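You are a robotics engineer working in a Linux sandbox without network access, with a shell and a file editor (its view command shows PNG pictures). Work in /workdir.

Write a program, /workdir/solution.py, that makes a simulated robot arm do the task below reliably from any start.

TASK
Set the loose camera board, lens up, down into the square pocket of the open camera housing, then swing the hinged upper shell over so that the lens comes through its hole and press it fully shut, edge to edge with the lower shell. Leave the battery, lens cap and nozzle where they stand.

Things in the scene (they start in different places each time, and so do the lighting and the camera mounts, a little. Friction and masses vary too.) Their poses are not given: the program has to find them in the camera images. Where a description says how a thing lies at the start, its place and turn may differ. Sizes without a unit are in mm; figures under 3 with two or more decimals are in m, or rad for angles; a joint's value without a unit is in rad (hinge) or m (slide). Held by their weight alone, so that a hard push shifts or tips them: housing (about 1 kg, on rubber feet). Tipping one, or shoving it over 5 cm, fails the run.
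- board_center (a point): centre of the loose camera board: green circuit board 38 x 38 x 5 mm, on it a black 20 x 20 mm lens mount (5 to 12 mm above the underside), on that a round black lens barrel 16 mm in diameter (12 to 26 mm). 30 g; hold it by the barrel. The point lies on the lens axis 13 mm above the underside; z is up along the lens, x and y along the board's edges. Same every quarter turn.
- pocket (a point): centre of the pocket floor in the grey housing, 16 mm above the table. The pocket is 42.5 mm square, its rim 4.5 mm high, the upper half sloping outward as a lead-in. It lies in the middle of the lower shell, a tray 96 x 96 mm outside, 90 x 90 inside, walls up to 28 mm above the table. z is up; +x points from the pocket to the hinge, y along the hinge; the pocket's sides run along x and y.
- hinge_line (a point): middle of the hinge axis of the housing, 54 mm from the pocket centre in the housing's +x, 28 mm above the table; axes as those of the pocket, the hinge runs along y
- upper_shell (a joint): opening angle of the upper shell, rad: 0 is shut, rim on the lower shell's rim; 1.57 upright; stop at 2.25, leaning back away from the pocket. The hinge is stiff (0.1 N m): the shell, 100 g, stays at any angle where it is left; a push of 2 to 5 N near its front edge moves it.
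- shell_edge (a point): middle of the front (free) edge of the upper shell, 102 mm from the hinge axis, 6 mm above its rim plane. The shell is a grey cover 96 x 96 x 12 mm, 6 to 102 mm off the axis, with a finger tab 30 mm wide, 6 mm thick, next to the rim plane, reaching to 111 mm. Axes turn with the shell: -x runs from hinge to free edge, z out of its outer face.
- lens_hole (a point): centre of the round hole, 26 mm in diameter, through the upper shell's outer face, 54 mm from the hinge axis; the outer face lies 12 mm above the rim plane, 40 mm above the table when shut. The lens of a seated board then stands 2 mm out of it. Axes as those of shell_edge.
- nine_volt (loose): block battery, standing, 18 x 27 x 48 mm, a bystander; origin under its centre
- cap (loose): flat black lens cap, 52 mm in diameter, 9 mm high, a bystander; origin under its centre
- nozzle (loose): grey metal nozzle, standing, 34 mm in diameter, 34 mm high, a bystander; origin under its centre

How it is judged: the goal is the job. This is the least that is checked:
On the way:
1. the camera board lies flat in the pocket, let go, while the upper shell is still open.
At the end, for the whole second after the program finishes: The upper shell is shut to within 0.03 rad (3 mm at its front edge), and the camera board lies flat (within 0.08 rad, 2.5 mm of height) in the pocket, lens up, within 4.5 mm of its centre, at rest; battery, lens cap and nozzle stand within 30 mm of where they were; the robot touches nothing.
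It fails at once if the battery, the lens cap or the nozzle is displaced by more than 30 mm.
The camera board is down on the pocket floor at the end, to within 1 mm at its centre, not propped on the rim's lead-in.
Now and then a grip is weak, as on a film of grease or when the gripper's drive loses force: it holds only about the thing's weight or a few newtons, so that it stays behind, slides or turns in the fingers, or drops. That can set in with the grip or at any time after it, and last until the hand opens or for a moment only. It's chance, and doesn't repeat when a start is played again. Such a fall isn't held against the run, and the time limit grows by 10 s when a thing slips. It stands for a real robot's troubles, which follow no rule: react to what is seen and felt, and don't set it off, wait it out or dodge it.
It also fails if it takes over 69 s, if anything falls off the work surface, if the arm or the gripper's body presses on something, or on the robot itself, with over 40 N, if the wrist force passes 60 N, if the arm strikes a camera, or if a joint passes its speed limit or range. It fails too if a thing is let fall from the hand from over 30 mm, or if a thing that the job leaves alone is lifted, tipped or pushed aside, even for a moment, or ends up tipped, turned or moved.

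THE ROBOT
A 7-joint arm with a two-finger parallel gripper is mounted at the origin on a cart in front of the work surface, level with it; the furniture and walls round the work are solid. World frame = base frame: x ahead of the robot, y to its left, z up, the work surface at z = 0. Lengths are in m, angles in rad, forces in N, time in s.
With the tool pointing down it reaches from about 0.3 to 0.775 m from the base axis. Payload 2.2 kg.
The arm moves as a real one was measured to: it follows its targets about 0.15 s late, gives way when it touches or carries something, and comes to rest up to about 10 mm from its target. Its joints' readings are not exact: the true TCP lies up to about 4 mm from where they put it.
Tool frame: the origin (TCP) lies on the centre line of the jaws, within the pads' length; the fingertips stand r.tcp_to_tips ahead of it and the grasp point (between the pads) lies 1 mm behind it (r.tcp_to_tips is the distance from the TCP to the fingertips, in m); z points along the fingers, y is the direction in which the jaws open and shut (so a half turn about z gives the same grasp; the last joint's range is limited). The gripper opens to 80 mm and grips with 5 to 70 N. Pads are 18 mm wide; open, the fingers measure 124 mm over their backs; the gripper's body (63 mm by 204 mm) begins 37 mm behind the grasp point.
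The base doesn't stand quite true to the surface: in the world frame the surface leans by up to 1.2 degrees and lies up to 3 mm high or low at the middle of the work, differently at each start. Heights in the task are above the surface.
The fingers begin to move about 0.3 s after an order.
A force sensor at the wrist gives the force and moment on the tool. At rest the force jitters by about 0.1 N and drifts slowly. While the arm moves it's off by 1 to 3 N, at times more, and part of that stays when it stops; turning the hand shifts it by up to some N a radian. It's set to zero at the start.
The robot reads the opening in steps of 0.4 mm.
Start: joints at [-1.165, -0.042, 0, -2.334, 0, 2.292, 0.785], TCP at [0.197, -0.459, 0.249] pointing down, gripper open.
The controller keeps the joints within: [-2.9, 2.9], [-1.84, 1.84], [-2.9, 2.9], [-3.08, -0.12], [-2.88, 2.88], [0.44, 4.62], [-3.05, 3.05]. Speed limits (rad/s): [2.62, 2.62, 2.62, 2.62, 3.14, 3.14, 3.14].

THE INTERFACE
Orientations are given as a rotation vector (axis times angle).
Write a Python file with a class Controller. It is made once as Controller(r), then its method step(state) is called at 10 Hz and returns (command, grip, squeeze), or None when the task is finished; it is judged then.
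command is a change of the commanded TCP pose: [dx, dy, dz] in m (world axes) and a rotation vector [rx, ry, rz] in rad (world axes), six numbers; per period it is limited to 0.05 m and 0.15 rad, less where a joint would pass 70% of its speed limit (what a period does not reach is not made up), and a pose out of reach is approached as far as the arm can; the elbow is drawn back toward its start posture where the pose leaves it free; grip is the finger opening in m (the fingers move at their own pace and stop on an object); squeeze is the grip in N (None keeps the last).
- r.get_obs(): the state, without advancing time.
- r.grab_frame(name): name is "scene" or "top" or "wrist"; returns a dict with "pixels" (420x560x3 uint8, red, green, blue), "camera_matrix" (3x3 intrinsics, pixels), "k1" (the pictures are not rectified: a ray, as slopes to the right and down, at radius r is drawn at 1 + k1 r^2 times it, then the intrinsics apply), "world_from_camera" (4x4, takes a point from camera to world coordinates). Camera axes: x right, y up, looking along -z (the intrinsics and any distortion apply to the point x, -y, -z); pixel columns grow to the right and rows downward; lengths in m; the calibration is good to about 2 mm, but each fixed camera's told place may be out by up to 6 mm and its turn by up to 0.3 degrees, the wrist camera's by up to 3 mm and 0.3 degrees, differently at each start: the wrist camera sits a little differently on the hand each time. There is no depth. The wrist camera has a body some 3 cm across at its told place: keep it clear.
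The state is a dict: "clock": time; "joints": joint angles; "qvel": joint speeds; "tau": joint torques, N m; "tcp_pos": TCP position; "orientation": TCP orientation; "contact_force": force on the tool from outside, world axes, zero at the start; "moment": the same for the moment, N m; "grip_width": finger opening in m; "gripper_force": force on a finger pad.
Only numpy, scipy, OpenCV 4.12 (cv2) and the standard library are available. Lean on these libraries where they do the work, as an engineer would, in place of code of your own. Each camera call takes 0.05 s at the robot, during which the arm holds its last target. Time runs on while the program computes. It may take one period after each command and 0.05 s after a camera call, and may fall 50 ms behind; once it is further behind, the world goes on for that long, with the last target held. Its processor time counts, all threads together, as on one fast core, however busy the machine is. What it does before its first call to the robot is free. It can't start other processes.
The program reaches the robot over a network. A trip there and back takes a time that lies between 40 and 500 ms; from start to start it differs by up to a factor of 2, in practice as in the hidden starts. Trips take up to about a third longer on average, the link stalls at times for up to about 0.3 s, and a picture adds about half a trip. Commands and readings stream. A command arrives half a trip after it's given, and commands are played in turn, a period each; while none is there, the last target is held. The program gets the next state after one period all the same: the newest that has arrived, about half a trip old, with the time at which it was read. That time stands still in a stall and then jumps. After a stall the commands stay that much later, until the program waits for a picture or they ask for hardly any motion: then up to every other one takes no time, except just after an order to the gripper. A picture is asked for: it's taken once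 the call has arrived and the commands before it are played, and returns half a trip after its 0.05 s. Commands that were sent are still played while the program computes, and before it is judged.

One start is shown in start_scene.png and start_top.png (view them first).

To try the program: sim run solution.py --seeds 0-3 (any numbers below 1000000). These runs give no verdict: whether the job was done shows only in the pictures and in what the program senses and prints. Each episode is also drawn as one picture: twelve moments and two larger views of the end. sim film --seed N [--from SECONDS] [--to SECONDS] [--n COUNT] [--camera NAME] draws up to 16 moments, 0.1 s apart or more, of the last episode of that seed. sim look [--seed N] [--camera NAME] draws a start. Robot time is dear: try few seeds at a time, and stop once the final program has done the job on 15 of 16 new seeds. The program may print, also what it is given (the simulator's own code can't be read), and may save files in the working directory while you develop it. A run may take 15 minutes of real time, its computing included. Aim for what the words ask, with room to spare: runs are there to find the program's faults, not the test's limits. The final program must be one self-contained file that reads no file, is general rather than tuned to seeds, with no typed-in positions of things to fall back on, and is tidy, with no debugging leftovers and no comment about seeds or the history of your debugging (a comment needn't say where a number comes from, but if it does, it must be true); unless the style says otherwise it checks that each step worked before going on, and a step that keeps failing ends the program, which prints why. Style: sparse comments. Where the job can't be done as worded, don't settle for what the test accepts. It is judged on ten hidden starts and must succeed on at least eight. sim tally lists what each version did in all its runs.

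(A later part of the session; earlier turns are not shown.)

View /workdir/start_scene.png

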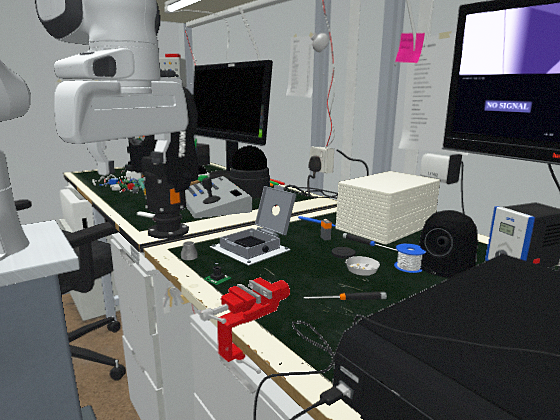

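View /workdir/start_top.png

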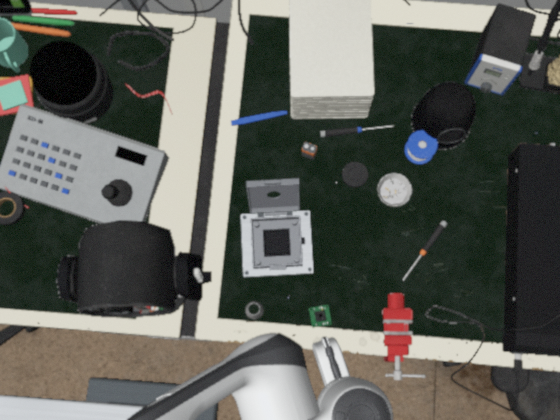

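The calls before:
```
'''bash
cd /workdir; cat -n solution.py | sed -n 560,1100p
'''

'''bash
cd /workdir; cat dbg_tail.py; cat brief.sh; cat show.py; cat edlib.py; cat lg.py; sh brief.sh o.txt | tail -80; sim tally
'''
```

```text
   560	    def plan_transfer(self, yaw_now):
   561	        """Hand poses for taking the board and setting it down, and whether that is in the pocket."""
   562	        picks, pick_cost = self.grasp_table(levelled(self.board))
   563	        pick_cost += 0.1 * abs(picks[..., 5] - yaw_now)
   564	
   565	        def cheapest(puts, put_cost):
   566	            swing = abs(picks[..., :, None, 5] - puts[..., None, :, 5])
   567	            cost = pick_cost[..., :, None] + put_cost[..., None, :] + 0.25 * swing
   568	            turn, pitch, i, j = np.unravel_index(cost.argmin(), cost.shape)
   569	            return cost.min(), picks[turn, pitch, i], puts[turn, pitch, j]
   570	
   571	        seats, seat_cost = self.grasp_table(self.seat())
   572	        plans = [(*cheapest(seats, seat_cost), True)]
   573	        if plans[0][0] > self.REGRASP_COST and (spot := self.free_spot()) is not None:
   574	            tables = self.grasp_table(pose(spot))
   575	            for shift in range(len(self.TURNS)):
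   576	                rests, rest_cost = (np.roll(table, shift, 0) for table in tables)
   577	                onward = self.REGRASP_COST + (rest_cost.min(2) + seat_cost.min(2)).min()
   578	                plans.append((*cheapest(rests, rest_cost + onward), False))
   579	        return min(plans, key=lambda plan: plan[0])[1:]
   580	
   581	    def plan_rest(self, held, hand_now):
   582	        """A hand pose that stands the held board on the mat."""
   583	        spot = self.free_spot()
   584	        if spot is None:
   585	            raise Failure("no free place to put the board down")
   586	        tools = np.array([pose(spot, (0, 0, yaw)) for yaw in np.arange(0, 6.28, 0.1)]) @ np.linalg.inv(held)
   587	        hands = hand_from_matrix(tools, 0)
   588	        return hands[np.argmin(crowding(self.slack(approach(hands)).min(0)) + 0.3 * travel_time(hands - hand_now))]
   589	
   590	    def plan_viewpoint(self, mount, before, after):
   591	        """A hand pose from which the wrist camera sees the whole housing."""
   592	        yaw, pitch = np.mgrid[-3:3:0.2, -0.2:0.75:0.15].reshape(2, -1)
   593	        hands = np.c_[np.zeros((len(yaw), 3)), pitch * np.sin(yaw), -pitch * np.cos(yaw), yaw]
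   594	        cameras = hand_matrix(hands) @ mount
   595	        eyes = apply(self.housing, np.array([0.02, 0, 0.04])) + 0.28 * cameras[:, :3, 2]
   596	        hands[:, :3] = eyes - cameras[:, :3, 3]
   597	        behind_shell = apply(np.linalg.inv(self.housing), eyes)[:, 0] > 0.02
   598	        detour = travel_time(hands - before) + travel_time(after - hands)
   599	        return hands[np.argmin(crowding(self.slack(hands) - 0.01) + detour + 9 * behind_shell)]
   600	
   601	    def plan_route(self, start, goal, loaded):
   602	        """Waypoints from start to goal, by a random search over two points in between."""
   603	        share = np.linspace(0, 1, 10)[:, None]
   604	        end_slack = self.slack(np.array([start, goal]), loaded)
   605	        allowance = np.interp(np.arange(30), (0, 6, 23, 29),
   606	                              np.insert(np.maximum(WANTED_SLACK - end_slack, 0), 1, (0, 0)))
   607	
   608	        def best(routes):
   609	            steps = np.diff(routes, axis=1)
   610	            hands = (routes[:, :-1, None] + share * steps[:, :, None]).reshape(len(routes), -1, 6)
   611	            slack = (self.slack(hands, loaded) + allowance).min(1)
   612	            length = np.linalg.norm(steps[..., :3], axis=-1).sum(1)
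   613	            height = 20 * loaded * routes[..., 2].max(1)
   614	            i = np.argmin(travel_time(steps).sum(1) + 3 * length + height + crowding(slack - 0.006))
   615	            return routes[i], slack[i]
   616	
   617	        route, slack = best(np.array([
   618	            [start, start + (goal - start) * np.repeat(a, 3) + rise * UP,
   619	             goal + (start - goal) * np.repeat(b, 3) + rise * UP, goal]
   620	            for a, b in itertools.product([(0, 0), (0.25, 0.25), (0.4, 0), (0, 0.5)], repeat=2)
   621	            for rise in (0.01, 0.03, 0.06, 0.12)]))
   622	        for round_, scale in enumerate((1, 0.6, 0.4, 1, 0.3, 1.5, 1, 0.5, 0.3)):
   623	            if slack > 0.85 * WANTED_SLACK and round_ >= 3 * loaded:
   624	                break
   625	            routes = np.repeat(route[None], 100, 0)
   626	            routes[1:, 1:3] += self.random.normal(size=(99, 2, 6)) * scale * (0.04, 0.04, 0.03, 0.15, 0.15, 0.4)
   627	            route, slack = best(routes)
   628	        if slack < 0:
   629	            raise Failure("no clear route for the arm")
   630	        return route
   631	
   632	    def plan_closing(self, yaw_now):
   633	        """Hand poses that start behind the shell and swing it nearly shut."""
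   634	        leans = [(0, 0)] + [(r * np.cos(a), r * np.sin(a))
   635	                            for r in (0.2, 0.4, 0.65) for a in np.arange(10) * np.pi / 5]
   636	        attitudes = np.array([(*lean, yaw_of(self.housing) + yaw)
   637	                              for lean in leans for yaw in np.arange(-10, 10) * np.pi / 8])
   638	        turning = 6 * cdist(attitudes, attitudes, "sqeuclidean")
   639	        angles = np.linspace(self.shell_angle, 0, 7)
   640	        behind = np.r_[0.028 * shell_pose(self.housing, min(self.shell_angle, 1.5))[:3, 2], 0, 0, 0]
   641	        plans = []
   642	        for offset in (0.0, -0.028):
   643	            entry = pushing_hand(self.housing, angles[0], offset, attitudes) + behind
   644	            cost = crowding(self.slack(entry)) + 0.3 * abs(attitudes[:, 2] - yaw_now) + 40 * abs(offset)
   645	            parents = []
   646	            for k, angle in enumerate(angles):
   647	                if k:
   648	                    parents.append((cost + turning).argmin(1))
   649	                    cost = (cost + turning).min(1)
   650	                slack = self.slack(pushing_hand(self.housing, angle, offset, attitudes), pushing_at=angle)
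   651	                cost = cost + crowding(slack) + (attitudes[:, :2] ** 2).sum(1)
   652	            chain = [cost.argmin()]
   653	            for parent in parents[::-1]:
   654	                chain.append(parent[chain[-1]])
   655	            plans.append((cost.min(), offset, chain))
   656	        _, offset, chain = min(plans)
   657	        sweep = np.linspace(self.shell_angle, min(0.1, self.shell_angle), 25)
   658	        path = np.array([pushing_hand(self.housing, a, offset, np.array(
   659	            [np.interp(a, angles[::-1], column) for column in attitudes[chain].T])) for a in sweep])
   660	        if min(self.slack(hand, pushing_at=a) for hand, a in zip(path, sweep)) < 0:
   661	            raise Failure("no room to swing the shell shut")
   662	        return np.vstack([path[0] + behind, path])
   663	
   664	
   665	# ---------------------------------------------------------------- control
   666	
   667	class Controller:
   668	    def __init__(self, r):
   669	        self.robot = r
   670	        self.space = Workspace()
   671	        self.script = self.run()
   672	        self.state = self.home = self.target = self.sent = None
   673	        self.told_mount = self.mount = self.top_offset = None
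   674	        self.recent_targets = deque(maxlen=4)
   675	        self.trim = np.zeros(6)
   676	        self.fresh = True
   677	        self.opening = 0.08
   678	        self.held = None  # the board's pose in the tool frame
   679	
   680	    def step(self, state):
   681	        self.fresh = self.state is None or state["clock"] > self.state["clock"]
   682	        self.state = state
   683	        if self.target is None:
   684	            self.target = self.sent = hand_from_matrix(self.tool(), 0)
   685	        self.recent_targets.append(self.target)
   686	        try:
   687	            next(self.script)
   688	        except StopIteration:
   689	            return None
   690	        except Failure as why:
   691	            print(f"Stopped: {why}")
   692	            return None
   693	        before, self.sent = self.sent, self.target + self.trim
   694	        turn = Rotation.from_matrix(hand_axes(self.sent) @ hand_axes(before).T).as_rotvec()
   695	        return np.r_[self.sent[:3] - before[:3], turn], self.opening, SQUEEZE
   696	
   697	    def run(self):
   698	        yield from self.survey()
   699	        yield from self.seat_board()
   700	        yield from self.shut_shell()
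   701	        print("The board is seated and the shell is shut.")
   702	
   703	    # Sensing
   704	
   705	    def tool(self):
   706	        return pose(self.state["tcp_pos"], self.state["orientation"])
   707	
   708	    def hand(self):
   709	        return hand_from_matrix(self.tool(), self.target[5])
   710	
   711	    def force(self):
   712	        return np.array(self.state["contact_force"])
   713	
   714	    def look(self):
   715	        """A wrist picture, the tool pose it was taken at, and the fingers as occluders."""
   716	        frame = self.robot.grab_frame("wrist")
   717	        tool = frame["world_from_camera"] @ np.linalg.inv(self.told_mount)
   718	        parts = block((-9, 9), (0, 13), (-10, 8)), block((-11, 11), (0, 26), (-40, -12))
   719	        fingers = [apply(tool, (part + (0, self.state["grip_width"] / 2, 0)) * (1, side, 1))
   720	                   for part in parts for side in (-1, 1)]
   721	        return View({**frame, "world_from_camera": tool @ self.mount}), tool, fingers
   722	
   723	    def update_housing(self, view, occluders):
   724	        space = self.space
   725	        shell = apply(shell_pose(space.housing, space.shell_angle), SHELL)
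   726	        spread = (0.003, 0.003, 0.002, 0.004, 0.004, 0.02)
   727	        housing, support = fit_housing(view, space.housing, spread, [*occluders, shell], (12, 8, 5, 3, 3))
   728	        if support > 0.45:
   729	            space.housing = housing
   730	        return support > 0.45
   731	
   732	    def update_held(self, view, tool, fingers):
   733	        def fit(guess, spread):
   734	            return fit_board(view, tool @ guess, spread, fingers)
   735	        board, support = fit(self.held, (0.002, 0.002, 0.0007, 0.01, 0.01, 0.1))
   736	        if support < 0.75:
   737	            for swing, turn in itertools.product((0, -0.3, 0.3), (0, -0.5, 0.5)):
   738	                guess = pose(rotvec=(0, swing, 0)) @ self.held @ pose(rotvec=(0, 0, turn))
   739	                other, share = fit(guess, (0.003, 0.003, 0.004, 0.1, 0.1, 0.3))
   740	                if share - 0.2 > support:
   741	                    board, support = other, share - 0.2
   742	        if support > 0.45:
   743	            self.held = np.linalg.inv(tool) @ board
   744	
   745	    def over_tray(self, board):
   746	        return abs((np.linalg.inv(self.space.housing) @ board)[:2, 3]).max() < TRAY[-1, 0]
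   747	
   748	    def find_board_from_afar(self, top):
   749	        board = find_board(top)
   750	        return board if board is not None else find_board(View(self.robot.grab_frame("scene")))
   751	
   752	    def sight_board(self, search_heights=(), min_support=0.5):
   753	        """Update the board's pose from a wrist picture; returns whether it showed, lens up."""
   754	        space = self.space
   755	        view, _, fingers = self.look()
   756	        guesses = [find_board(view, height) for height in search_heights] or [space.board]
   757	        occluders = [*fingers, apply(shell_pose(space.housing, space.shell_angle), SHELL)]
   758	        fits = [refine_board(view, same_quarter(guess, space.board), occluders)
   759	                for guess in guesses if guess is not None]
   760	        board, support = max(fits, key=lambda fit: fit[1], default=(None, 0))
   761	        if support < min_support:
   762	            return False
   763	        if self.over_tray(board):
   764	            self.update_housing(view, [*fingers, apply(board, PCB)])
   765	        space.board = board
   766	        return True
   767	
   768	    def spot_board(self):
   769	        table = self.space.housing[2, 3]
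   770	        return self.sight_board((table + POCKET_FLOOR, table), 0.7)
   771	
   772	    def board_is_seated(self):
   773	        from_world = np.linalg.inv(self.space.seat())
   774	        board, eye = from_world @ self.space.board, (from_world @ self.tool() @ self.mount)[:3, 3]
   775	        # Distance is what a picture tells least well, so slide the board along the line of sight to the floor.
   776	        sight = board[:3, 3] - eye
   777	        outline = apply(board, PCB) - sight * board[2, 3] / sight[2]
   778	        inside = abs(outline[:, :2]).max() < POCKET_HALF + 1.2 * MM
   779	        return inside and tilt_of(board) < 0.05 and abs(board[2, 3]) < 3 * MM
   780	
   781	    # Moving
   782	
   783	    def tick(self, gain=0.0):
   784	        """One period; a gain trims away the arm's offset from where it was sent a lag ago."""
   785	        if self.held is not None and self.state["grip_width"] < 0.01:
   786	            self.held = None
   787	            raise Retry("the board slipped out of the fingers")
   788	        error = self.recent_targets[0] - self.hand()
   789	        error = np.r_[error[:3].clip(-0.004, 0.004), (error[3:] - error[3:].clip(-0.008, 0.008)).clip(-0.03, 0.03)]
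   790	        limit = np.repeat((0.02, 0.08), 3)
   791	        self.trim = np.clip(self.trim + gain * self.fresh * error, -limit, limit)
   792	        yield
   793	
   794	    def wait(self, seconds):
   795	        for _ in range(round(seconds / PERIOD)):
   796	            yield from self.tick()
   797	
   798	    def follow(self, waypoints, speed=0.22, turn_rate=1.1, gain=0.0, force_limit=15.0):
   799	        """Move smoothly through the waypoints; returns whether a contact cut the move short."""
   800	        route = np.vstack([self.target, waypoints])
   801	        times = np.r_[0, np.cumsum(travel_time(np.diff(route, axis=0), speed, turn_rate) + 1e-6)]
   802	        clock = np.arange(-PERIOD, times[-1] + 3 * PERIOD, PERIOD)
   803	        path = np.array([np.interp(clock, times, column) for column in route.T]).T
   804	        path = ndimage.convolve1d(path, np.array([1, 2, 3, 2, 1]) / 9, axis=0, mode="nearest")
   805	        free = self.force()
   806	        for k, hand in enumerate(path):
   807	            yield from self.wait_for_elbow(path[k:k + 2])
   808	            if np.linalg.norm(self.force() - free) > force_limit:
   809	                self.target = self.recent_targets[0]
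   810	                return True
   811	            self.target = hand
   812	            yield from self.tick(gain)
   813	        return False
   814	
   815	    def wait_for_elbow(self, hands):
   816	        """Turning the hand swings the elbow aside for a while; let it return where room is short."""
   817	        for _ in range(15):
   818	            swivel = elbow_swivel(self.state["joints"] + 0.3 * self.state["qvel"])
   819	            gap = self.space.arm_gap(hands, swivel).min()
   820	            if gap > 0.018 or gap > self.space.arm_gap(hands).min() - 0.005:
   821	                return
   822	            yield from self.tick()
   823	
   824	    def travel(self, goal):
   825	        route = self.space.plan_route(self.target, goal, self.held is not None)
   826	        self.trim = self.trim / 2
   827	        if (yield from self.follow(route[1:])):
   828	            raise Retry("the hand met something on its way")
   829	
   830	    def view_housing(self, next_stop):
   831	        yield from self.travel(self.space.plan_viewpoint(self.mount, self.target, next_stop))
   832	        yield from self.wait(0.3)
   833	
   834	    def back_off(self):
   835	        yield from self.follow(approach(self.hand())[1::-1], 0.09, force_limit=30.0)
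   836	
   837	    def settle(self, across, upright):
   838	        """Trim the hand's place until it is within these tolerances, for two seconds at most."""
   839	        free = self.force()
   840	        for k in range(20):
   841	            error = abs(self.target - self.hand())
   842	            still = k >= 2 and abs(self.state["qvel"]).max() < 0.12
   843	            if still and error[:2].max() < across and error[2] < upright:
   844	                return
   845	            if k >= 5 and np.linalg.norm(self.force() - free) > 4.0:
   846	                return
   847	            yield from self.tick(TRIM_GAIN * still)
   848	
   849	    def set_jaws(self, opening):
   850	        self.opening = opening
   851	        ordered, widths = self.state["clock"], {}
   852	        while self.state["clock"] < ordered + 2.5:
   853	            yield from self.tick()
   854	            widths[self.state["clock"]] = self.state["grip_width"]
   855	            if self.state["clock"] > ordered + 0.85 and np.ptp(list(widths.values())[-3:]) < 0.5 * MM:
   856	                return
   857	
   858	    # The job
   859	
   860	    def survey(self):
   861	        space = self.space
   862	        frame = self.robot.grab_frame("wrist")
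   863	        self.told_mount = np.linalg.inv(self.tool()) @ frame["world_from_camera"]
   864	        shift = wrist_camera_shift(View({**frame, "world_from_camera": self.told_mount}))
   865	        self.mount = pose(shift) @ self.told_mount
   866	
   867	        # Turned aside like this, the arm hides none of the bench from the top camera.
   868	        self.home = hand_from_matrix(pose(rotvec=(0, 0, -0.2)) @ hand_matrix(self.target), self.target[5])
   869	        yield from self.follow(self.home)
   870	        for _ in range(3):
   871	            top = View(self.robot.grab_frame("top"))
   872	            rough, board = find_housing(top), self.find_board_from_afar(top)
   873	            if rough is not None and board is not None:
   874	                break
   875	        else:
   876	            raise Failure("the housing or the board is not to be seen")
   877	        angles = np.arange(1.55, 2.28, 0.012)
   878	        space.housing, space.shell_angle = rough, fit_shell_angle([(top, rough)], angles)
   879	        space.bystanders = find_bystanders(top, [(rough, 0.085), (board, 0.04)])
   880	        space.bare_places = find_bare_places(top)
   881	
   882	        self.opening, space.board = JAW_OPENING, board
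   883	        pick, _, _ = space.plan_transfer(self.target[5])
   884	        yield from self.view_housing(pick)
   885	        for _ in range(3):
   886	            view, _, fingers = self.look()
   887	            space.housing, _ = fit_housing(view, space.housing, (0.01, 0.01, 0.004, 0.01, 0.01, 0.03), fingers)
   888	            if self.update_housing(view, fingers):
   889	                break
   890	        else:
   891	            raise Failure("the wrist camera can't make out the housing")
   892	        space.shell_angle = fit_shell_angle([(top, rough), (view, space.housing)], angles)
   893	
   894	        # The two sightings of the housing give the top camera's offset.
   895	        self.top_offset = space.housing[:3, 3] - rough[:3, 3]
   896	        space.board = pose(self.top_offset) @ board
   897	        space.bystanders[:, :2] += self.top_offset[:2]
   898	
   899	    def seat_board(self):
   900	        problem = None
   901	        for _ in range(6):
   902	            try:
   903	                if problem:
   904	                    yield from self.recover()
   905	                    if self.board_is_seated():
   906	                        return
   907	                pick, put, in_pocket = self.space.plan_transfer(self.target[5])
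   908	                if self.space.slack(approach(np.array([pick, put]))).min() < -5 * MM:
   909	                    raise Failure("no room for the hand at the board or at the pocket")
   910	                yield from self.pick_up(pick)
   911	                yield from self.set_down(put, in_pocket)
   912	                if in_pocket:
   913	                    return
   914	                problem = None
   915	            except Retry as why:
   916	                problem = why
   917	                print(f"Trying again: {why}")
   918	        raise Failure(f"the board could not be seated: {problem or 'too many changes of grip'}")
   919	
   920	    def pick_up(self, pick):
   921	        space = self.space
   922	        grip = np.linalg.inv(levelled(space.board)) @ hand_matrix(pick)
   923	
   924	        def way_in():
   925	            return approach(hand_from_matrix(levelled(space.board) @ grip, pick[5]))
   926	
   927	        self.opening = JAW_OPENING
   928	        yield from self.travel(way_in()[0])
   929	        yield from self.settle(4 * MM, 4 * MM)
   930	        if not self.sight_board([space.board[2, 3]]):
   931	            raise Retry("the board does not show, lens up, where it was expected")
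   932	        if self.too_tight(way_in(), pick):
   933	            raise Retry("the board lies otherwise than it seemed")
   934	        if (yield from self.follow(way_in()[:2], 0.07, 0.5, force_limit=8.0)):
   935	            raise Retry("the hand met something above the board")
   936	        yield from self.settle(2 * MM, 2 * MM)
   937	        self.sight_board()
   938	        for rise in (0, 2 * MM, 4 * MM):
   939	            if (yield from self.follow(way_in()[2] + rise * UP, 0.025, 0.3, LEVEL_TRIM, 8.0)):
   940	                raise Retry("the fingers met something beside the barrel")
   941	            yield from self.settle(1.5 * MM, 0.8 * MM)
   942	            yield from self.set_jaws(0.0)
   943	            if self.state["grip_width"] < 17.5 * MM:
   944	                break
   945	            yield from self.set_jaws(JAW_OPENING)  # the pads caught the lens mount
   946	        if not 13 * MM < self.state["grip_width"] < 17.5 * MM:
   947	            raise Retry("the fingers did not shut on the barrel")
   948	        self.held = centred_in_jaws(np.linalg.inv(self.tool()) @ space.board)
   949	        yield from self.follow(way_in()[1::-1], 0.08)
   950	
   951	    def too_tight(self, hands, planned):
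   952	        return self.space.slack(hands).min() < min(self.space.slack(approach(planned)).min() - 5 * MM, -2 * MM)
   953	
   954	    def set_down(self, put, in_pocket):
   955	        space = self.space
   956	        yield from self.travel(approach(put)[0])
   957	        yield from self.settle(4 * MM, 4 * MM)
   958	        if in_pocket:
   959	            yield from self.insert(put)
   960	        else:
   961	            yield from self.follow(approach(put)[1], 0.07, force_limit=8.0)
   962	            yield from self.follow(put - 0.02 * UP, 0.018, force_limit=4.0)
   963	        space.board, self.held = self.tool() @ self.held, None
   964	        yield from self.set_jaws(JAW_OPENING)
   965	        yield from self.back_off()
   966	        yield from self.wait(0.2)
   967	        if not self.sight_board([(space.seat() if in_pocket else space.board)[2, 3]]):
   968	            raise Retry("the board does not show where it was set down")
   969	        if in_pocket and not self.board_is_seated():
   970	            raise Retry("the board does not lie flat in the pocket")
   971	
   972	    def insert(self, put):
   973	        def aim():
   974	            view, tool, fingers = self.look()
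   975	            self.update_held(view, tool, fingers)
   976	            self.update_housing(view, fingers + [apply(tool @ self.held, part) for part in (PCB, BARREL)])
   977	            seat = same_quarter(self.space.seat(), hand_matrix(put) @ self.held)
   978	            hands = approach(hand_from_matrix(seat @ np.linalg.inv(self.held), put[5]))
   979	            if self.too_tight(hands, put):
   980	                raise Retry("the board has turned in the fingers")
   981	            return hands
   982	
   983	        yield from self.follow(aim()[:2], 0.07, 0.5, force_limit=8.0)
   984	        for last_try in (False, True):
   985	            yield from self.settle(3 * MM, 3 * MM)
   986	            _, above, down = aim()
   987	            if not (yield from self.follow(down + 0.007 * UP, 0.02, 0.3, LEVEL_TRIM, 5.0)):
   988	                yield from self.settle(0.8 * MM, 3 * MM)
   989	                yield from self.follow(down - 0.01 * UP, 0.014, 0.3, LEVEL_TRIM, 4.0)
   990	            yield from self.wait(0.2)
   991	            if last_try or self.hand()[2] < down[2] + 2.5 * MM:
   992	                return
   993	            yield from self.follow(above, 0.03)
   994	
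   995	    def recover(self):
   996	        """Free the hand and find the board again."""
   997	        space = self.space
   998	        if self.held is None:
   999	            yield from self.set_jaws(JAW_OPENING)
  1000	        if self.target[2] < 0.06:
  1001	            yield from self.back_off()
  1002	            yield from self.wait(0.2)
  1003	        if self.held is not None:
  1004	            yield from self.set_down(space.plan_rest(self.held, self.target), in_pocket=False)
  1005	            return
  1006	        if self.spot_board():
  1007	            return
  1008	        yield from self.view_housing(self.home)
  1009	        if self.spot_board():
  1010	            return
  1011	        yield from self.travel(self.home)
  1012	        board = self.find_board_from_afar(View(self.robot.grab_frame("top")))
  1013	        if board is None:
  1014	            raise Failure("the board is lost from sight")
  1015	        space.board = pose(self.top_offset) @ board
  1016	        if self.over_tray(space.board):
  1017	            space.board[2, 3] += POCKET_BLOCK[-1, 2]
  1018	
  1019	    def shut_shell(self):
  1020	        space = self.space
  1021	        for _ in range(3):
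  1022	            pressed = yield from self.swing_shell()
  1023	            yield from self.back_off()
  1024	            yield from self.view_housing(self.target)
  1025	            view, _, fingers = self.look()
  1026	            housing, _ = fit_outline(
  1027	                view, view.grey, SHUT_OUTLINES, space.housing, (0.002,) * 6, fingers, (8, 5, 3, 3), 3.0)
  1028	            space.shell_angle = fit_shell_angle([(view, housing)], np.arange(0, 2.28, 0.015))
  1029	            if pressed and space.shell_angle < 0.1:
  1030	                return
  1031	            print("Trying again: the shell is not shut")
  1032	        raise Failure("the shell does not shut")
  1033	
  1034	    def swing_shell(self):
  1035	        """Push the shell over; returns whether it came to a firm stop at the height of the lower rim."""
  1036	        space = self.space
  1037	        path = space.plan_closing(self.target[5])
  1038	        self.opening = 0.0
  1039	        try:
  1040	            yield from self.travel(path[0])
  1041	        except Retry:
  1042	            return False
  1043	        yield from self.settle(4 * MM, 4 * MM)
  1044	        stopped = yield from self.follow(path[1:], 0.06, 0.5, force_limit=18.0)
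  1045	        if not stopped:
  1046	            stopped = yield from self.follow(self.target - 0.04 * UP, 0.02, force_limit=9.0)
  1047	        yield from self.wait(0.2)
  1048	        x, _, z = apply(np.linalg.inv(shell_pose(space.housing, 0)), self.hand()[:3])
  1049	        shut = pushing_hand(space.housing, 0, 0, self.target[3:])
  1050	        x0, _, z0 = apply(np.linalg.inv(shell_pose(space.housing, 0)), shut[:3])
  1051	        space.shell_angle = np.arctan2(z, -x) - np.arctan2(z0, -x0)
  1052	        return stopped and z < z0 + 3 * MM
```

```text

import pickle, os
np.set_printoptions(precision=1,suppress=True,linewidth=200)
_C=Controller;_fo=fit_outline;_fs=fit_shell_angle;_V=View;FITS=[];FR=[]
class View(_V):
    def __init__(s,f): super().__init__(f); FR.append(f); s.i=len(FR)-1
def fit_outline(view,image,parts,guess,spread,occ,*a):
    T,q=_fo(view,image,parts,guess,spread,occ,*a);FITS.append((view.i,[p[0] for p in parts],guess,T,q,list(occ)))
    print('    fit',view.i,' PBH'[len(parts)],'%.2f'%q,T[:3,3]*1e3,np.degrees(Rotation.from_matrix(T[:3,:3]).as_euler('zyx')),'d',(T-guess)[:3,3]*1e3);return T,q
def fit_shell_angle(S,a):
    v,h=S[-1];r=_fs(S,a);c=np.array([sum(shell_support(*x,b) for x in S) for b in a]);print('    shell %.3f ratio %.2f'%(r,c[abs(a-r)>.08].max()/c.max()));T=shell_pose(h,r);FITS.append((v.i,[SHELL],h,T,1,[]));return r
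class Controller(_C):
    log=[]
    def step(s,st):
        try: o=super().step(st)
        except Exception:
            import traceback;print(traceback.format_exc());o=None
        s.log.append((st,s.target,s.trim))
        if o is None or any(s.log[-2][0]['clock']<t<=st['clock'] for t in (67,77) if len(s.log)>1):
            g=[(round(1e3*s.space.arm_gap(hand_from_matrix(pose(l[0]['tcp_pos'],l[0]['orientation']),l[1][5])[None],elbow_swivel(l[0]['joints'])).min()),l[0]['clock']) for l in s.log]
            n=len([x for x in os.listdir('/workdir/d') if x[0]=='r']);print('END',n,'min arm gap',min(g),'q7 %.2f'%max(abs(l[0]['joints'][6]) for l in s.log),'shift',(s.mount-s.told_mount)[:3,3]*1e3)
            pickle.dump((s.log,FR,FITS),open('/workdir/d/r%d.pkl'%n,'wb'))
        return o
def _w(n):
    f=getattr(_C,n)
    def g(s,*a,**k):
        t=s.state['clock'];r=yield from f(s,*a,**k)
        print('%.1f %s %.1fs'%(s.state['clock'],n,s.state['clock']-t),'HIT' if r else '',(s.target[:3]*1e3).round(),np.degrees(s.target[3:]).round(),'err',(s.hand()-s.target)*1e3,'F',s.force(),'w %.1f'%(1e3*s.state['grip_width']));return r
    setattr(Controller,n,g)
for n in ('follow','settle','set_jaws'): _w(n)
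grep -E "^seed|peaks|HIT|Trying|Stopped|seated|END|shell|Error|set_jaws.*w (1|2|0)" $1 | grep -v drawn | cut -c1-170
from solution import *
import pickle,sys
L,FR,FITS=pickle.load(open(f'd/r{sys.argv[1]}.pkl','rb'));I=[]
for i,f in enumerate(FR):
    if i<2 or (len(sys.argv)>2 and str(i) not in sys.argv[2:]): continue
    v=View(f);m=f['pixels'][...,::-1].copy();last={(len(x[1]),x[1][0][0,0]):x for x in FITS if x[0]==i}
    for _,B,g,T,q,occ in last.values():
        for b in B:
            p=v.project(apply(T,v.outline(T,b)[0]))
            for u in p[v.visible(p,occ)]: cv2.circle(m,tuple(u.round().astype(int)),1,(0,0,255),-1)
    cv2.putText(m,str(i),(5,20),0,.7,(0,255,255),2);I.append(m)
I+=[0*m]*(-len(I)%3);cv2.imwrite('m.png',np.vstack([np.hstack(I[i:i+3]) for i in range(0,len(I),3)]))
s=open('solution.py').read()
def rep(a,b):
    global s
    assert s.count(a)==1,(a,s.count(a)); s=s.replace(a,b)
def between(a,b,new):
    global s
    i=s.index(a);j=s.index(b,i) if b else len(s);s=s[:i]+new+s[j:]
def save(): open('solution.py','w').write(s)
from solution import *
import pickle,sys
np.set_printoptions(precision=1,suppress=True,linewidth=200,floatmode='fixed',sign=' ')
L,FR,FITS=pickle.load(open(f'd/r{sys.argv[1]}.pkl','rb'))
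for st,t,tr in L:
    if float(sys.argv[2])<st['clock']<float(sys.argv[3]):
        h=hand_from_matrix(pose(st['tcp_pos'],st['orientation']),t[5]);print('%.2f'%st['clock'],t[:3]*1e3,'trim',tr*1e3,'err',(h-t)*1e3,'F',st['contact_force'],'sw %.2f'%elbow_swivel(st['joints']),'w %.1f %.0f'%(st['grip_width']*1e3,st['gripper_force']))
seed 1: ran (51.41 s, 1.73 s of it while the program computed)
  peaks (forces smoothed over 0.04 s; joint_speed as a share of its limit): {'wrist_N': 16.56, 'joint_speed': 0.42}
        shell 1.838 ratio 0.82
        shell 1.814 ratio 0.60
    15.0 set_jaws 1.1s  [ 503. -295.   27.] [ 10.  44. 168.] err [-1.3 -0.3 -0.6  1.6 -1.4 -4.6] F [0.1 2.  2.1] w 15.9
    Trying again: the board slipped out of the fingers
    26.0 set_jaws 0.9s  [ 502. -300.   27.] [  6.  45. 173.] err [-0.2 -0.2 -0.4  4.  -7.4  4.3] F [-1.4  1.1  1.1] w 15.1
    36.3 follow 1.3s HIT [ 437. -433.   39.] [ 27. -34.  38.] err [ 0.2  0.   4.2 -4.7  0.5  8.4] F [-2.   2.3  4.8] w 15.1
    46.6 follow 1.5s HIT [ 408. -442.   39.] [ 0.  0. 41.] err [ -2.3  -0.8  12.4  -6.   25.1 -11.2] F [-2.8  4.3 10.7] w 0.4
        shell 0.015 ratio 0.87
    The board is seated and the shell is shut.
    END 16 min arm gap (-3, 25.325) q7 2.69 shift [1.  1.6 0.6]
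seed 66: stopped at 69.00 s: out of time (69.0 s, 2.17 s of it while the program computed)
  peaks (forces smoothed over 0.04 s; joint_speed as a share of its limit): {'wrist_N': 1.75, 'joint_speed': 0.51}
        shell 2.066 ratio 0.87
        shell 2.054 ratio 0.71
    Trying again: the board does not show, lens up, where it was expected
    Trying again: the board does not show, lens up, where it was expected
    Trying again: the board does not show, lens up, where it was expected
    Trying again: the board does not show, lens up, where it was expected
    Trying again: the board does not show, lens up, where it was expected
    END 15 min arm gap (24, 23.3583) q7 2.71 shift [-0.1  2.  -0.9]
seed 67: ran (36.81 s, 1.45 s of it while the program computed)
  peaks (forces smoothed over 0.04 s; joint_speed as a share of its limit): {'wrist_N': 15.41, 'joint_speed': 0.55}
        shell 2.078 ratio 0.78
        shell 2.054 ratio 0.72
    12.7 set_jaws 0.9s  [ 474. -234.   26.] [ 19.  23. 140.] err [-0.9  0.5  0.4  0.2  4.4 -5.7] F [ 0.9 -1.4  0. ] w 15.1
    22.0 follow 1.1s HIT [ 407. -348.   41.] [ 18. -24.  37.] err [ -0.2   0.3   1.1  -0.4  -4.8 -14.8] F [-0.8 -1.   3.2] w 15.1
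    32.1 follow 1.5s HIT [ 372. -373.   41.] [20.  0. -8.] err [ -3.   -1.9  12.3 -28.2  13.   -9.6] F [-2.3 -0.4 10.5] w 0.4
        shell 0.015 ratio 0.85
    The board is seated and the shell is shut.
    END 14 min arm gap (-5, 11.7583) q7 2.34 shift [ 1.9 -1.9 -0.8]
seed 106: ran (35.77 s, 1.41 s of it while the program computed)
  peaks (forces smoothed over 0.04 s; joint_speed as a share of its limit): {'wrist_N': 15.09, 'joint_speed': 0.51}
        shell 1.802 ratio 0.77
        shell 1.802 ratio 0.55
    11.9 set_jaws 0.9s  [ 472. -367.   25.] [ 14.  21. -33.] err [-0.2  0.1  0.1  0.1  3.   7. ] F [-0.4 -0.2  0.8] w 15.1
    20.8 follow 1.4s HIT [ 357. -370.   34.] [  11.  -23. -157.] err [-0.1 -0.2  4.9  4.4 -4.7 -8.5] F [ 0.3 -0.2  4.5] w 15.1
    31.1 follow 1.5s HIT [ 327. -370.   39.] [  19.    0. -136.] err [ -3.5  -1.5  11.1 -21.5  16.9  -2.5] F [-0.9  0.   9.8] w 0.4
        shell 0.000 ratio 0.39
    The board is seated and the shell is shut.
    END 13 min arm gap (25, 10.3833) q7 2.62 shift [-0.3 -0.7  0.8]
version 1, probe0.py: 1 runs, on seeds 0; peak wrist force 0 N, highest fall 0 mm, largest shift of a thing to be left alone 0 mm
version 2, probe1.py: 1 runs, on seeds 1; peak wrist force 2 N, highest fall 0 mm, largest shift of a thing to be left alone 0 mm
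version 3, probe2.py: 1 runs, on seeds 4; peak wrist force 6 N, highest fall 0 mm, largest shift of a thing to be left alone 0 mm
version 4, probe3.py: 1 runs, on seeds 14; peak wrist force 13 N, highest fall 0 mm, largest shift of a thing to be left alone 0 mm
version 5, probe4.py: 1 runs, on seeds 0; peak wrist force 1 N, highest fall 0 mm, largest shift of a thing to be left alone 0 mm
version 6, dev.py: 1 runs, on seeds 0; peak wrist force 12 N, highest fall 0 mm, largest shift of a thing to be left alone 0 mm
version 7, dev.py: 2 runs, on seeds 2-3; peak wrist force 15 N, highest fall 0 mm, largest shift of a thing to be left alone 0 mm
version 8, dev.py: 2 runs, on seeds 3-4; peak wrist force 8 N, highest fall 0 mm, largest shift of a thing to be left alone 0 mm
version 9, dev.py: 1 runs, on seeds 5; peak wrist force 0 N, highest fall 0 mm, largest shift of a thing to be left alone 0 mm
version 10, dev.py: 4 runs, on seeds 5-8; peak wrist force 16 N, highest fall 0 mm, largest shift of a thing to be left alone 0 mm
version 11, dev.py: 4 runs, on seeds 19,22,28,59; peak wrist force 16 N, highest fall 0 mm, largest shift of a thing to be left alone 0 mm
version 12, dev.py: 4 runs, on seeds 1,66-67,106; peak wrist force 17 N, highest fall 0 mm, largest shift of a thing to be left alone 0 mm
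The program as it stands hasn't run.
```

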